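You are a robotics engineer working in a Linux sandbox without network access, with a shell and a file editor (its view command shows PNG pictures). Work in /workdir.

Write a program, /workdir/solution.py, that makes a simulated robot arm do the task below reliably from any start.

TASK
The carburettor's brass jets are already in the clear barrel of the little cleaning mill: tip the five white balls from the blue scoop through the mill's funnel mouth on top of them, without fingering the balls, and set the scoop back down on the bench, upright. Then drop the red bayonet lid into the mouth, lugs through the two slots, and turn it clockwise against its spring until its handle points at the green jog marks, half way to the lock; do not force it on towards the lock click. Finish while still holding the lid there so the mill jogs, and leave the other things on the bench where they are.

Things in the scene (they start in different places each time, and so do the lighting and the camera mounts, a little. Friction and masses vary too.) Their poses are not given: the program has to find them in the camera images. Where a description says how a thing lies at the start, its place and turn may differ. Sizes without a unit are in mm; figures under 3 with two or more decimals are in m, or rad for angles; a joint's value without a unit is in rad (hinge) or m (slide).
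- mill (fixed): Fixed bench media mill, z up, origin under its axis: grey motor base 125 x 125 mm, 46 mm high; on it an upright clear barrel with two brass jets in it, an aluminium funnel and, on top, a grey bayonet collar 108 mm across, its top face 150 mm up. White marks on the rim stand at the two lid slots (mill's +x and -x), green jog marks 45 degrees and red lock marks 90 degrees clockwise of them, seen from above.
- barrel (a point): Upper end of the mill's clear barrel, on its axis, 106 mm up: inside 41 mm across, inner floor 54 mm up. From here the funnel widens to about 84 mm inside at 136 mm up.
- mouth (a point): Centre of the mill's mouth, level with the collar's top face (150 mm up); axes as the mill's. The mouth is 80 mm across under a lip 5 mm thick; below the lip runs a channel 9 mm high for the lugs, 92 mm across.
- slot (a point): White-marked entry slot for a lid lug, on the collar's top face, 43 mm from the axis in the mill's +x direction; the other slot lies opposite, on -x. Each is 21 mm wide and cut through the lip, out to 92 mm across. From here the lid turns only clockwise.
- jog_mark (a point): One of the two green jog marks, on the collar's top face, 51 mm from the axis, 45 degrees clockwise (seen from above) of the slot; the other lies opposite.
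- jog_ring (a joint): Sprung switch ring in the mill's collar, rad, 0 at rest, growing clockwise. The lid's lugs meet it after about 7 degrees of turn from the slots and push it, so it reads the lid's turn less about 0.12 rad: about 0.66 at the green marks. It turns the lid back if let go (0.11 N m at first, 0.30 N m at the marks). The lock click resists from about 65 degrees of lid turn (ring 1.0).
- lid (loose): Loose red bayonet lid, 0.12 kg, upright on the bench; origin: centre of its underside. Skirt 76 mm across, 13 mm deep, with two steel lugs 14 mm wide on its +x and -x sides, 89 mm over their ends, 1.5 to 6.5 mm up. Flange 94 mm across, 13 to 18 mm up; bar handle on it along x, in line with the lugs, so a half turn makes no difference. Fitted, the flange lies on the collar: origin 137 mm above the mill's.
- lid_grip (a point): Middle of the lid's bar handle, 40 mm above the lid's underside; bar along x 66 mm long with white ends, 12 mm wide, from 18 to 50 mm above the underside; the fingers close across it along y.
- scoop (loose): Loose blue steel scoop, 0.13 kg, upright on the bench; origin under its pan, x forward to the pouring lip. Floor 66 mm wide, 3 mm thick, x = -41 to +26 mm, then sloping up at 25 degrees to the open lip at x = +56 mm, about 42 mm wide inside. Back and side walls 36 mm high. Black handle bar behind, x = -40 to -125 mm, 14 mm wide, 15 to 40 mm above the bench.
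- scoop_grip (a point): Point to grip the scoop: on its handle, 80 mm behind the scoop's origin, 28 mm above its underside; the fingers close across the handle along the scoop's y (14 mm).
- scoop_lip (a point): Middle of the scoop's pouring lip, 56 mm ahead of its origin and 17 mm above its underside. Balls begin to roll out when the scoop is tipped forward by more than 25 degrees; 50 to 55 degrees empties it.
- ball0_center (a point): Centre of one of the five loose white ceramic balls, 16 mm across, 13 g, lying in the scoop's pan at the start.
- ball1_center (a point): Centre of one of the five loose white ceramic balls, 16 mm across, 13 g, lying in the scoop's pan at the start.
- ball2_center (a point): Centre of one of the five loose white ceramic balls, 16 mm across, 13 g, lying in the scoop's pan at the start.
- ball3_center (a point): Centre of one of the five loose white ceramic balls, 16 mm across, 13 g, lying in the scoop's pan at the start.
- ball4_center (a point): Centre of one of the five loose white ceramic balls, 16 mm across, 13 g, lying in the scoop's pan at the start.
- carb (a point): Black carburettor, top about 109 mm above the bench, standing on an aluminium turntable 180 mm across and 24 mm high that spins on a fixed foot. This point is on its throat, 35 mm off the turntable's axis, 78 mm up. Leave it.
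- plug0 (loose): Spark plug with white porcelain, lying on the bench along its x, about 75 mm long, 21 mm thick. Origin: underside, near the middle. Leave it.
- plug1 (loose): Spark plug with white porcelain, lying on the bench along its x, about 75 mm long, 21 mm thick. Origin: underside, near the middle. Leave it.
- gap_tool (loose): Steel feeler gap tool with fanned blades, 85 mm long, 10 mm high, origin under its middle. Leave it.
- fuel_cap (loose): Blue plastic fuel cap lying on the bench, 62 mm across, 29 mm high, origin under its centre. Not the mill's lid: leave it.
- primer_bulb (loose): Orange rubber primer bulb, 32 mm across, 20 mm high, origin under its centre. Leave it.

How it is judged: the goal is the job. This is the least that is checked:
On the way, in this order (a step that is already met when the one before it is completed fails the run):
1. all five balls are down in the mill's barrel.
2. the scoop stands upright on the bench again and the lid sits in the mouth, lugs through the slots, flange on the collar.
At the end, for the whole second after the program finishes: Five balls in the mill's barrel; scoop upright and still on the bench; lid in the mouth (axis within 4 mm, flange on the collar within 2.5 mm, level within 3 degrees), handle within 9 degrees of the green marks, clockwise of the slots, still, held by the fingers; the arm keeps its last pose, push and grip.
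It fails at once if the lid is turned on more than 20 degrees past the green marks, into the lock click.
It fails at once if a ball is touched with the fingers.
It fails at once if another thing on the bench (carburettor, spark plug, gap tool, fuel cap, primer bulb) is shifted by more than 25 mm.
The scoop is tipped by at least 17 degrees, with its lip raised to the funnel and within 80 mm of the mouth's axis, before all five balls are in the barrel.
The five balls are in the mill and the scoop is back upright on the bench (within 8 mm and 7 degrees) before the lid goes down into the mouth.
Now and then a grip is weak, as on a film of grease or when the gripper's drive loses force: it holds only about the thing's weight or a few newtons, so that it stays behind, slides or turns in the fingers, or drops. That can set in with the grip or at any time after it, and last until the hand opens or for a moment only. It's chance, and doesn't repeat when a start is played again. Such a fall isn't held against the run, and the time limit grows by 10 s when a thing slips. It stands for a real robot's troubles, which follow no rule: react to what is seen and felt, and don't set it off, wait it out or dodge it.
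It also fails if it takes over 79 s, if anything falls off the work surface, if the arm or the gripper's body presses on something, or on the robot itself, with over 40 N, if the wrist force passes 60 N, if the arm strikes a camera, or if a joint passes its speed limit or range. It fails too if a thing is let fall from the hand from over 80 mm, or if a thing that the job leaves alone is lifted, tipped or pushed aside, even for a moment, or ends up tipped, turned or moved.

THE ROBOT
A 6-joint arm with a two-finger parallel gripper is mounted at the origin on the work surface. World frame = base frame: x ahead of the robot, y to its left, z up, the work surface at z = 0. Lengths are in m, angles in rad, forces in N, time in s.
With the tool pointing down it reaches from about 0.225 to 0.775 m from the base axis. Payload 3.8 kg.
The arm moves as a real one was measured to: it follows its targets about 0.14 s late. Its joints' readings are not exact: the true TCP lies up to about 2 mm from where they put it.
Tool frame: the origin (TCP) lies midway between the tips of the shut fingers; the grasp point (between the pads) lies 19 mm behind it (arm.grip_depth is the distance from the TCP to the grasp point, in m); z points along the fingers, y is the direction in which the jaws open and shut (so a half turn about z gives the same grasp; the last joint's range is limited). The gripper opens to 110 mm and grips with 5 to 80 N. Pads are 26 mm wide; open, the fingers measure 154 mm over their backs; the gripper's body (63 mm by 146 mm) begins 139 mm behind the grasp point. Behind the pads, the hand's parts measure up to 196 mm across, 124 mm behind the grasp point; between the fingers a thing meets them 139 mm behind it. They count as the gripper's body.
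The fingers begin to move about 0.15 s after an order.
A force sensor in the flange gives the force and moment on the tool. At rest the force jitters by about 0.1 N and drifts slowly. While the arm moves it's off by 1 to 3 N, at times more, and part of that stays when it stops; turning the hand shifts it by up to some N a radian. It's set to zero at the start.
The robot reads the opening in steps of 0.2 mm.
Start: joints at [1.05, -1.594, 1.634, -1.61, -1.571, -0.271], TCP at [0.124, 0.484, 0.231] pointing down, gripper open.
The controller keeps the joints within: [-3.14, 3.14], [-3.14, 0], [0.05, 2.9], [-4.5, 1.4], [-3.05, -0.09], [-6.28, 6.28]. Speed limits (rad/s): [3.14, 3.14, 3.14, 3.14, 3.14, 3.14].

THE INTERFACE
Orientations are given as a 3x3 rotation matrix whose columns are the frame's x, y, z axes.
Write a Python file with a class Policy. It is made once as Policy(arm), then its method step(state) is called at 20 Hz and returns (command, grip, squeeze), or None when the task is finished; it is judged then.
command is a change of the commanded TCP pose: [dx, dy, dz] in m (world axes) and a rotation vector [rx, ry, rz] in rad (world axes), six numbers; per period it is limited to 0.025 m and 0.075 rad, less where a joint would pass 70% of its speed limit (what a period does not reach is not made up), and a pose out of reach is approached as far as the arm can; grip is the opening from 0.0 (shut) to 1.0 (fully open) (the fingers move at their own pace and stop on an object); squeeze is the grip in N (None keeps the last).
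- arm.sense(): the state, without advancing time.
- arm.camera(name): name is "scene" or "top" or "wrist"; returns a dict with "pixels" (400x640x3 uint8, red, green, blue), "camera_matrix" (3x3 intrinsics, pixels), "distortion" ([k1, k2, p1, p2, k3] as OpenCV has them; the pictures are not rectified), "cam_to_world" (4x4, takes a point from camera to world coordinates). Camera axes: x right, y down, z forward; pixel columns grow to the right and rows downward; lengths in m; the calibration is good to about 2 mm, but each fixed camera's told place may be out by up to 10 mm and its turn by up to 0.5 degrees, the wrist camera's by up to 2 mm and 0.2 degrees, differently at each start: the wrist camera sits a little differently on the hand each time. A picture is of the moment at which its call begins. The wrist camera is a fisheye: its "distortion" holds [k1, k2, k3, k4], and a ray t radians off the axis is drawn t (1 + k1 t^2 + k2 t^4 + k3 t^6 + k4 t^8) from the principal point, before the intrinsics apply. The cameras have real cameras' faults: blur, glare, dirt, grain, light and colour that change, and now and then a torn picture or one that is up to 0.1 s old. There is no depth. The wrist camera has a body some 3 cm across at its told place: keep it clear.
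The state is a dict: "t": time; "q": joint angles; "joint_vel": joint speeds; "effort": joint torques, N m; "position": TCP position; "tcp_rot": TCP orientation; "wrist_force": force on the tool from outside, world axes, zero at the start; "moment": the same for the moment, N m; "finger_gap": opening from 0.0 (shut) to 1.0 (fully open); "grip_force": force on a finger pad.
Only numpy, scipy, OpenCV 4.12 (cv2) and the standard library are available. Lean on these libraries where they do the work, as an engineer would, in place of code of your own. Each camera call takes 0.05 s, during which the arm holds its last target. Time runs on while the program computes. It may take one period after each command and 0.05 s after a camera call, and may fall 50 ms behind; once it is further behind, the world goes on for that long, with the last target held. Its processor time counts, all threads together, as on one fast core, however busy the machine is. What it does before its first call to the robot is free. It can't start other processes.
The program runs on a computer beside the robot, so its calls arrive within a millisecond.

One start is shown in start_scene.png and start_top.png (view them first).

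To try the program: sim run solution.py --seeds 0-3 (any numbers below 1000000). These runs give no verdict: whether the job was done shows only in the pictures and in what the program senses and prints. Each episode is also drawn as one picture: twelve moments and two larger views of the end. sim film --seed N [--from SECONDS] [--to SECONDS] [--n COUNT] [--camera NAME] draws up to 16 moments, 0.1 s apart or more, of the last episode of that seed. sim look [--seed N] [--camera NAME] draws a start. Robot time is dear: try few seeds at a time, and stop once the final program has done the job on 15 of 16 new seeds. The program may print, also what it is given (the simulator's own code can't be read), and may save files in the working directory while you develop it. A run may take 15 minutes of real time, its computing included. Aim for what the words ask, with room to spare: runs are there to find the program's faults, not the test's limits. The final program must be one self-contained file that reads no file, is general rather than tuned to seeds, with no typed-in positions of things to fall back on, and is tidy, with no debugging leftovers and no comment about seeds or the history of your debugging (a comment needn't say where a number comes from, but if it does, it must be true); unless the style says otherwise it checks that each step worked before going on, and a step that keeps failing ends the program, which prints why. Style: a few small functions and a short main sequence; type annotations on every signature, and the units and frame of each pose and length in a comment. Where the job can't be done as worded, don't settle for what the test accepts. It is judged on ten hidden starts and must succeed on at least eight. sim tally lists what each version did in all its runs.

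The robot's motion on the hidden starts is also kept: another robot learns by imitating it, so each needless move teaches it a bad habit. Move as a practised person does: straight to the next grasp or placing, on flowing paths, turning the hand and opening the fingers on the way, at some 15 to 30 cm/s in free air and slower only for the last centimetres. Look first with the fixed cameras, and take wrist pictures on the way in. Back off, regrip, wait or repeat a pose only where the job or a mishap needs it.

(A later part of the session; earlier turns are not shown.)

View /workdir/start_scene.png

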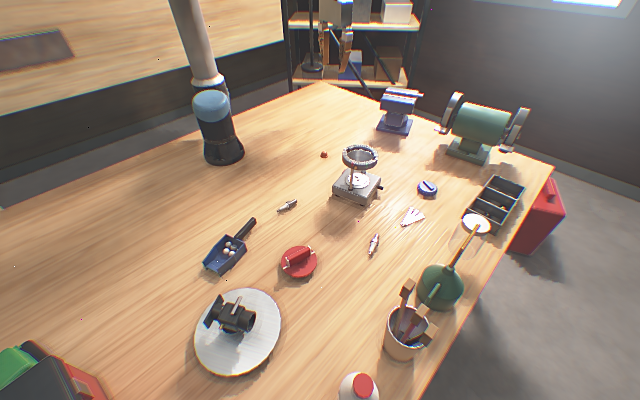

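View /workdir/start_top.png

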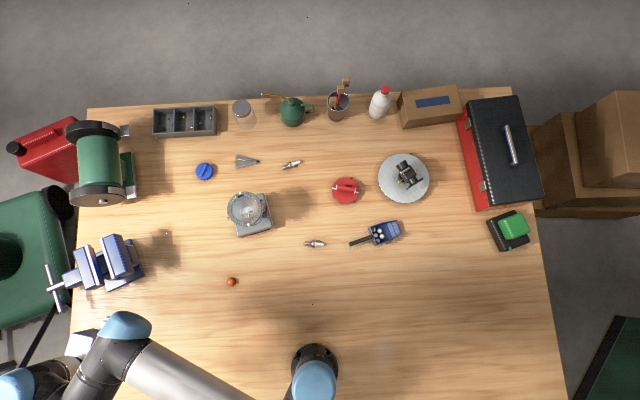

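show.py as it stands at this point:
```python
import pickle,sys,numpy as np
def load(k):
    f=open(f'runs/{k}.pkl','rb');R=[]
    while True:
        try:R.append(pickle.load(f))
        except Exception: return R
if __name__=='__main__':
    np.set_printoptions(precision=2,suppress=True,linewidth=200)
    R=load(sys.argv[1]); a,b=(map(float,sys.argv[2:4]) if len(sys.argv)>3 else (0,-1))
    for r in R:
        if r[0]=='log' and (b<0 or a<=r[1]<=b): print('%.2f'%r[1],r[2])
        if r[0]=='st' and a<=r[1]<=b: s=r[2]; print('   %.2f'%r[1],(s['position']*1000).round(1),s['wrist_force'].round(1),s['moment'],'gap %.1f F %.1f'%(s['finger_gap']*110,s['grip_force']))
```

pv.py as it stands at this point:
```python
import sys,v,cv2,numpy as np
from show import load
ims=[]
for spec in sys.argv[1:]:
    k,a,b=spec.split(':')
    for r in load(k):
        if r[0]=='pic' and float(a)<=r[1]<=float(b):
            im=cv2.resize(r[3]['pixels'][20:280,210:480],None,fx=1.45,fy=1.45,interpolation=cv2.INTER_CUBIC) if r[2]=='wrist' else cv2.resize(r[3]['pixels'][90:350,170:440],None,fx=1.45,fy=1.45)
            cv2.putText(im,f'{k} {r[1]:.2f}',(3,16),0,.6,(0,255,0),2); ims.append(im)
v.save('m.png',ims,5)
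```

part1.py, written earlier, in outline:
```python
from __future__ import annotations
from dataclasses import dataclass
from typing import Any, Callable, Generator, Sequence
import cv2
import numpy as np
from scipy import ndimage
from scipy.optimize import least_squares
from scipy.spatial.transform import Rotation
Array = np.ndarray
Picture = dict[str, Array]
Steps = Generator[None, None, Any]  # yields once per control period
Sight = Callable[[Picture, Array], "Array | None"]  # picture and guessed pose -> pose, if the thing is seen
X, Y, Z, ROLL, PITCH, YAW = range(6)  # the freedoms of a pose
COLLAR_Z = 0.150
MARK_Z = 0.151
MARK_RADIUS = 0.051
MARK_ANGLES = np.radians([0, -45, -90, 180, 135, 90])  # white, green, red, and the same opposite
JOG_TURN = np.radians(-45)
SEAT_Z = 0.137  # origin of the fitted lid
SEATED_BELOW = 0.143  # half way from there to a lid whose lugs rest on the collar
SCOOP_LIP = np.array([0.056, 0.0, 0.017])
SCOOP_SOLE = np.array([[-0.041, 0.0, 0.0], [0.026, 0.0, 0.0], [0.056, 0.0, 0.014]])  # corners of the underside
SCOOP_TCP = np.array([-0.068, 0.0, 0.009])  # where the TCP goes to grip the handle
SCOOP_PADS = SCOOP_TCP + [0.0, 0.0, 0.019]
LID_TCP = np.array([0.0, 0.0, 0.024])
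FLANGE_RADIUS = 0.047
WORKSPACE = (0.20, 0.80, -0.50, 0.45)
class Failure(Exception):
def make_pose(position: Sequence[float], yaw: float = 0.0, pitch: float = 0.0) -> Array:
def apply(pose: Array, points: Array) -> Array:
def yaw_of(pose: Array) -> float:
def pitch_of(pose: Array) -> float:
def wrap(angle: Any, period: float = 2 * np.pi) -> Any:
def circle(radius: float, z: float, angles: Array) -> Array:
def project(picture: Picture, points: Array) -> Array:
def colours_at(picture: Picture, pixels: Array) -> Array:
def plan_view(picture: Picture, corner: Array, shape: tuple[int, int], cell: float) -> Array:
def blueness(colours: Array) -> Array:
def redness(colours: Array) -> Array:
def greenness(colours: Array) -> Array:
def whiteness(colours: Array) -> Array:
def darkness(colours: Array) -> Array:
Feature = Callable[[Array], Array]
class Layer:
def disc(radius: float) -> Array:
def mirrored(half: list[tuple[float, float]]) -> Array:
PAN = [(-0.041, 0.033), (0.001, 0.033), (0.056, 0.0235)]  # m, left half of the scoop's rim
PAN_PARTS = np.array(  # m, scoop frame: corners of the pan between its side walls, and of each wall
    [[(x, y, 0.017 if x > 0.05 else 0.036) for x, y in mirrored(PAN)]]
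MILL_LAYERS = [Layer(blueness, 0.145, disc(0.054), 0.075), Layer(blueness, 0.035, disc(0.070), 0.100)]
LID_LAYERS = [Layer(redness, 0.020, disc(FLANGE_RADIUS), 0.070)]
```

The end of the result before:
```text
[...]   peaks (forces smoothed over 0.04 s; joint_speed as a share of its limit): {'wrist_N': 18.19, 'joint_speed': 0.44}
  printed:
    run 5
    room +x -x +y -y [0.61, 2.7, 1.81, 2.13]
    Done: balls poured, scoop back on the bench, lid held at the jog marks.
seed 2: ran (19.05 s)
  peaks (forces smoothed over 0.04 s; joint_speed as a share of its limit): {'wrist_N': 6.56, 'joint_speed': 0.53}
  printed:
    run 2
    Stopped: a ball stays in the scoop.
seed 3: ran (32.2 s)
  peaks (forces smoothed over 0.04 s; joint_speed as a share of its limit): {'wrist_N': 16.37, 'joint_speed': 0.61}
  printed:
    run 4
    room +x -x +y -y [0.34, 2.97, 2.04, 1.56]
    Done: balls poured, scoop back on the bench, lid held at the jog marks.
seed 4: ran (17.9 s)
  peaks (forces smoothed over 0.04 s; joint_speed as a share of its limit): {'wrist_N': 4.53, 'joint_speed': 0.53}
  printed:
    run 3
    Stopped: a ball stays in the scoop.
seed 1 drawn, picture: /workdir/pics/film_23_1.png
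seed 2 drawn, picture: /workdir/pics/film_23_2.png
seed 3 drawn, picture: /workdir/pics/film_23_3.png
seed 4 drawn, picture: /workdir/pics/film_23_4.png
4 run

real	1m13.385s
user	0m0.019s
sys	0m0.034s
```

```bash
cd /workdir; python3 show.py 2 | tail -42 | cut -c1-70| paste - - -;  python3 show.py 3 | tail -42 | cut -c1-70| paste - - -; python3 show.py 4 | tail -32; python3 show.py 5 | tail -32; python3 pv.py 2:11.5:14 3:10.5:13 4:20:24.5 5:22:24.6
```

View /workdir/m.png

```text
13.15 balls_in_pan - 2.855	13.15 scoop_droop - 3.000	13.15 see_mill 484.1 161.8 0.0 yaw -18.1 pitch 0.0 
13.50 balls_in_pan - 11.071	13.50 scoop_droop - 3.000	13.50 see_mill 484.3 162.8 0.0 yaw -18.0 pitch 0.0 
13.85 balls_in_pan - 8.918	13.85 scoop_droop - 3.000	13.85 see_mill 484.2 162.9 0.0 yaw -18.0 pitch 0.0 
14.20 balls_in_pan - 8.918	14.20 scoop_droop - 3.000	14.20 see_mill 484.3 162.9 0.0 yaw -18.0 pitch 0.0 
14.55 balls_in_pan - 9.539	14.55 scoop_droop - 3.000	14.55 see_mill 484.4 162.1 0.0 yaw -17.7 pitch 0.0 
14.90 balls_in_pan - 1.850	14.90 scoop_droop - 3.000	14.90 see_mill 484.1 161.8 0.0 yaw -18.0 pitch 0.0 
15.25 balls_in_pan - 10.947	15.25 scoop_droop - 3.000	15.25 see_mill - 
15.60 balls_in_pan - 7.938	15.60 scoop_droop - 3.000	15.60 see_mill 484.2 162.9 0.0 yaw -18.0 pitch 0.0 
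15.95 balls_in_pan - 7.933	15.95 scoop_droop - 3.000	15.95 see_mill 484.2 162.9 0.0 yaw -18.1 pitch 0.0 
16.30 balls_in_pan - 9.559	16.30 scoop_droop - 3.000	16.30 see_mill 484.2 162.1 0.0 yaw -17.8 pitch 0.0 
16.65 balls_in_pan - 2.228	16.65 scoop_droop - 0.000	16.65 see_mill 484.1 161.8 0.0 yaw -18.0 pitch 0.0 
17.00 balls_in_pan - 10.793	17.00 scoop_droop - 0.000	17.00 see_mill 484.1 163.0 0.0 yaw -18.2 pitch 0.0 
17.35 balls_in_pan - 7.590	17.35 scoop_droop - 3.000	17.35 see_mill - 
17.70 balls_in_pan - 7.490	17.70 scoop_droop - 3.000	17.70 see_mill 484.3 163.0 0.0 yaw -18.0 pitch 0.0 
12.00 balls_in_pan - 1.527	12.00 scoop_droop - 4.500	12.00 see_mill 550.8 192.9 0.0 yaw -18.6 pitch 0.0 
12.35 balls_in_pan - 11.310	12.35 scoop_droop - 1.500	12.35 see_mill 550.9 193.9 0.0 yaw -18.7 pitch 0.0 
12.70 balls_in_pan - 9.639	12.70 scoop_droop - 4.500	12.70 see_mill - 
13.05 balls_in_pan - 9.534	13.05 scoop_droop - 4.500	13.05 see_mill 551.0 194.3 0.0 yaw -18.6 pitch 0.0 
13.40 balls_in_pan - 9.848	13.40 scoop_droop - 1.500	13.40 see_mill 551.3 193.0 0.0 yaw -17.8 pitch 0.0 
13.75 balls_in_pan - 0.338	13.75 scoop_droop - 1.500	13.75 see_mill 550.7 192.9 0.0 yaw -18.7 pitch 0.0 
14.10 balls_in_pan - 11.827	14.10 scoop_droop - 1.500	14.10 see_mill 550.8 194.1 0.0 yaw -18.9 pitch 0.0 
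14.45 balls_in_pan - 8.664	14.45 scoop_droop - 1.500	14.45 see_mill 550.9 194.2 0.0 yaw -18.6 pitch 0.0 
14.80 balls_in_pan - 8.833	14.80 scoop_droop - 1.500	14.80 see_mill 550.9 194.3 0.0 yaw -18.6 pitch 0.0 
15.15 balls_in_pan - 10.415	15.15 scoop_droop - 1.500	15.15 see_mill 551.3 193.2 0.0 yaw -17.9 pitch 0.0 
15.50 balls_in_pan - 0.179	15.50 scoop_droop - 0.000	15.50 see_mill 550.7 193.1 0.0 yaw -18.7 pitch 0.0 
15.85 balls_in_pan - 11.385	15.85 scoop_droop - 0.000	15.85 see_mill 550.8 194.3 0.0 yaw -18.7 pitch 0.0 
16.20 balls_in_pan - 8.525	16.20 scoop_droop - 1.500	16.20 see_mill 550.9 194.3 0.0 yaw -18.6 pitch 0.0 
16.55 balls_in_pan - 8.470	16.55 scoop_droop - 1.500	16.55 see_mill 551.0 194.3 0.0 yaw -18.6 pitch 0.0 
11.40 see_mill 465.5 152.7 0.0 yaw 4.5 pitch -0.0 
11.90 scoop_droop - 1.500
12.05 see_mill 466.2 152.2 0.0 yaw 4.4 pitch -0.0 
12.20 see_mill 466.3 152.0 0.0 yaw 4.4 pitch -0.0 
12.35 see_mill 466.6 152.0 0.0 yaw 4.4 pitch -0.0 
12.50 see_mill 466.7 151.9 0.0 yaw 4.4 pitch -0.0 
13.00 scoop_droop - 3.000
13.50 scoop_droop - 1.500
14.00 scoop_droop - 1.500
14.50 scoop_droop - 3.000
15.00 scoop_droop - 3.000
17.40 lid_heading - -1.000
17.40 see_lid 543.3 -8.4 0.0 yaw 40.0 pitch -0.0 
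17.60 lid_heading - 1.000
17.60 see_lid 544.0 -8.5 0.0 yaw 41.0 pitch -0.0 
17.80 lid_heading - 0.000
17.80 see_lid 544.5 -8.5 0.0 yaw 41.0 pitch -0.0 
18.00 lid_heading - 0.000
18.00 see_lid 545.1 -6.8 0.0 yaw 41.0 pitch -0.0 
18.95 hold 0.3 0.2 -24.0 yaw -0.0 pitch -0.0 
19.45 lid_in -0.5 -0.2 -27.3 yaw 0.0 pitch -0.0 0.556 0.009
19.95 lid_in -0.5 -0.4 -27.1 yaw 0.0 pitch 0.0 0.542 0.035
20.45 lid_in -0.6 -0.8 -25.3 yaw 0.0 pitch -0.0 0.542 0.112
20.95 lid_in -0.7 -0.9 -28.0 yaw 0.0 pitch 0.0 0.514 0.173
21.65 see_mill 467.0 153.8 0.0 yaw 4.4 pitch -0.0 
21.80 see_mill 467.1 154.0 0.0 yaw 4.4 pitch -0.0 
21.95 see_mill 466.9 153.9 0.0 yaw 4.4 pitch -0.0 
22.25 lid_in 0.0 -0.0 -27.3 yaw 0.0 pitch -0.0 0.542 0.160
23.75 lid_in 0.1 0.0 -24.9 yaw 0.0 pitch -0.0 0.528 0.136
23.75 seated 467.6 154.1 160.8 yaw -175.6 pitch 0.1 True
30.85 lid_in -0.2 0.5 -25.3 yaw 0.0 pitch 0.0 0.542 0.136
30.85 lid_heading - 0.000
11.90 scoop_droop - 0.000
12.05 see_mill 507.2 253.1 0.0 yaw 21.2 pitch -0.0 
12.20 see_mill 507.2 253.1 0.0 yaw 21.2 pitch -0.0 
12.35 see_mill 507.2 253.0 0.0 yaw 21.4 pitch -0.0 
12.50 see_mill 507.3 252.9 0.0 yaw 21.5 pitch -0.0 
13.00 scoop_droop - 0.000
13.50 scoop_droop - 0.000
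14.00 scoop_droop - 0.000
14.50 scoop_droop - 0.000
15.00 scoop_droop - 1.500
17.35 lid_heading - 0.000
17.35 see_lid 507.2 -56.6 0.0 yaw 74.0 pitch -0.0 
17.55 lid_heading - 0.000
17.55 see_lid 507.8 -57.0 0.0 yaw 74.0 pitch -0.0 
17.75 lid_heading - 1.000
17.75 see_lid 507.3 -54.9 0.0 yaw 75.0 pitch -0.0 
17.95 lid_heading - -1.000
17.95 see_lid 507.9 -57.4 0.0 yaw 74.0 pitch -0.0 
18.90 hold 0.0 1.8 -24.0 yaw -0.0 pitch -0.0 
19.40 lid_in -1.1 1.3 -27.7 yaw -0.0 pitch -0.0 0.556 0.009
19.90 lid_in -1.2 1.2 -28.2 yaw -0.0 pitch 0.0 0.556 0.033
20.40 lid_in -1.4 0.9 -30.1 yaw -0.0 pitch 0.0 0.556 0.107
20.90 lid_in -1.3 0.9 -29.5 yaw -0.0 pitch -0.0 0.556 0.172
21.40 lid_in -1.0 1.4 -29.3 yaw -0.0 pitch -0.0 0.569 0.180
22.10 see_mill 510.3 255.9 0.0 yaw 21.3 pitch -0.0 
22.25 see_mill 510.3 256.0 0.0 yaw 21.3 pitch -0.0 
22.40 see_mill 510.2 256.0 0.0 yaw 21.3 pitch -0.0 
22.70 lid_in -0.4 1.5 -27.6 yaw -0.0 pitch -0.0 0.528 0.159
24.20 lid_in -0.3 1.6 -24.8 yaw -0.0 pitch -0.0 0.514 0.136
24.20 seated 511.2 254.4 161.1 yaw 21.3 pitch -0.1 True
31.50 lid_in -0.1 1.4 -25.1 yaw -0.0 pitch 0.0 0.556 0.136
31.50 lid_heading - 1.000
```

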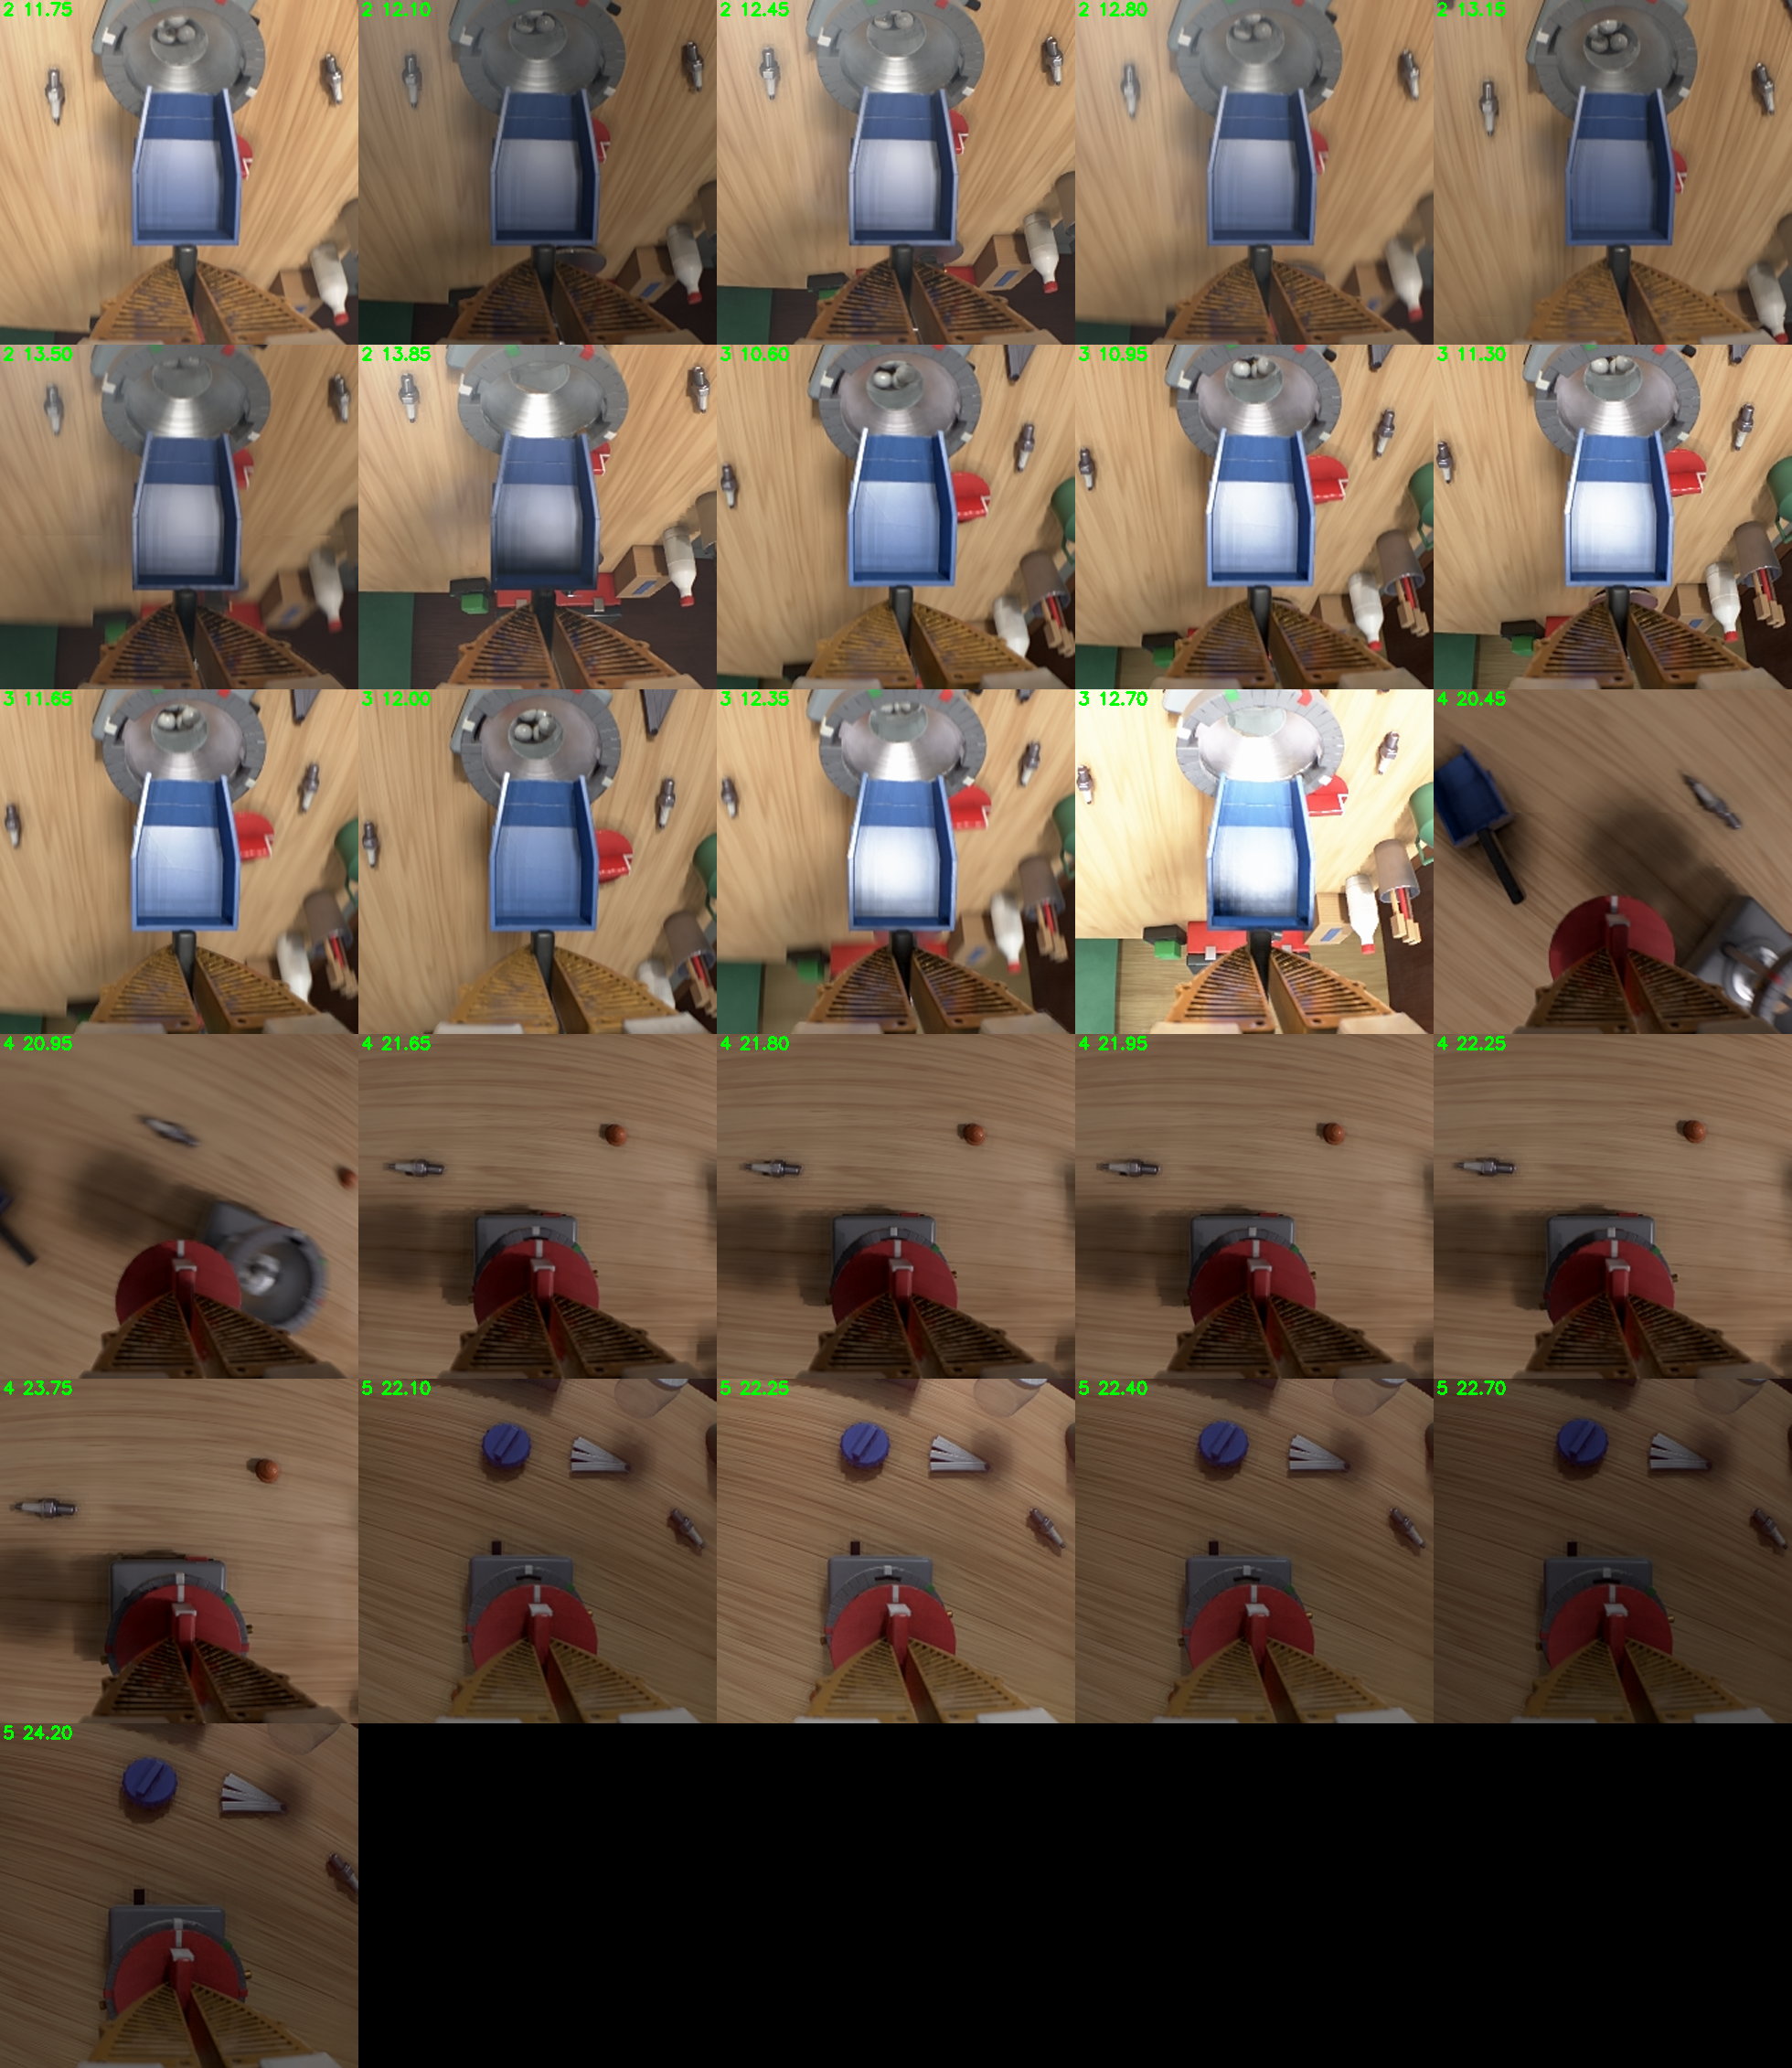

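```bash
cd /workdir; cat > t3.py <<'E'
from part1 import *
import part1,v
from show import load
ims=[]
for k,ts,hold,mill in ((4,(18.95,21.65,21.95),(.3,.2),(467,153.9,4.4)),(5,(18.9,22.1,22.4),(0,1.8),(510.3,256,21.3))):
    R=load(k); st=[r for r in R if r[0]=='st']; pics=[r for r in R if r[0]=='pic' and r[2]=='wrist']
    H=make_pose(st[0][2]['position']);H[:3,:3]=st[0][2]['tcp_rot']@np.diag([-1,1,-1.]); C=np.linalg.solve(H,pics[0][3]['cam_to_world'])
    for i,t in enumerate(ts):
        p=min(pics,key=lambda r:abs(r[1]-t))[3]; h=p['cam_to_world']@np.linalg.inv(C); lid=h@make_pose([hold[0]/1e3,hold[1]/1e3,-.024])
        M=make_pose([mill[0]/1e3,mill[1]/1e3,0],yaw_of(h))
        F,z=(lid,.018) if i==0 else (M,.151)
        x,y=np.meshgrid(np.arange(.06,-.02,-.0002),np.arange(.06,-.06,-.0002),indexing='ij')
        q=p if i==0 else without_lid(p,lid)
        im=cv2.remap(q['pixels'],project(p,apply(F,np.dstack([x,y,0*x+z]))),None,cv2.INTER_CUBIC); im=(255*(im/255)**.6).astype(np.uint8)
        for a in (circle(.047,0,np.arange(0,6.3,.05)) if i==0 else circle(.051,0,MARK_ANGLES)): cv2.circle(im,(round((.06-a[1])/.0002),round((.06-a[0])/.0002)),2,(0,0,255),-1)
        ims.append(im)
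v.save('m.png',ims,3)
E
python3 t3.py
```

View /workdir/m.png

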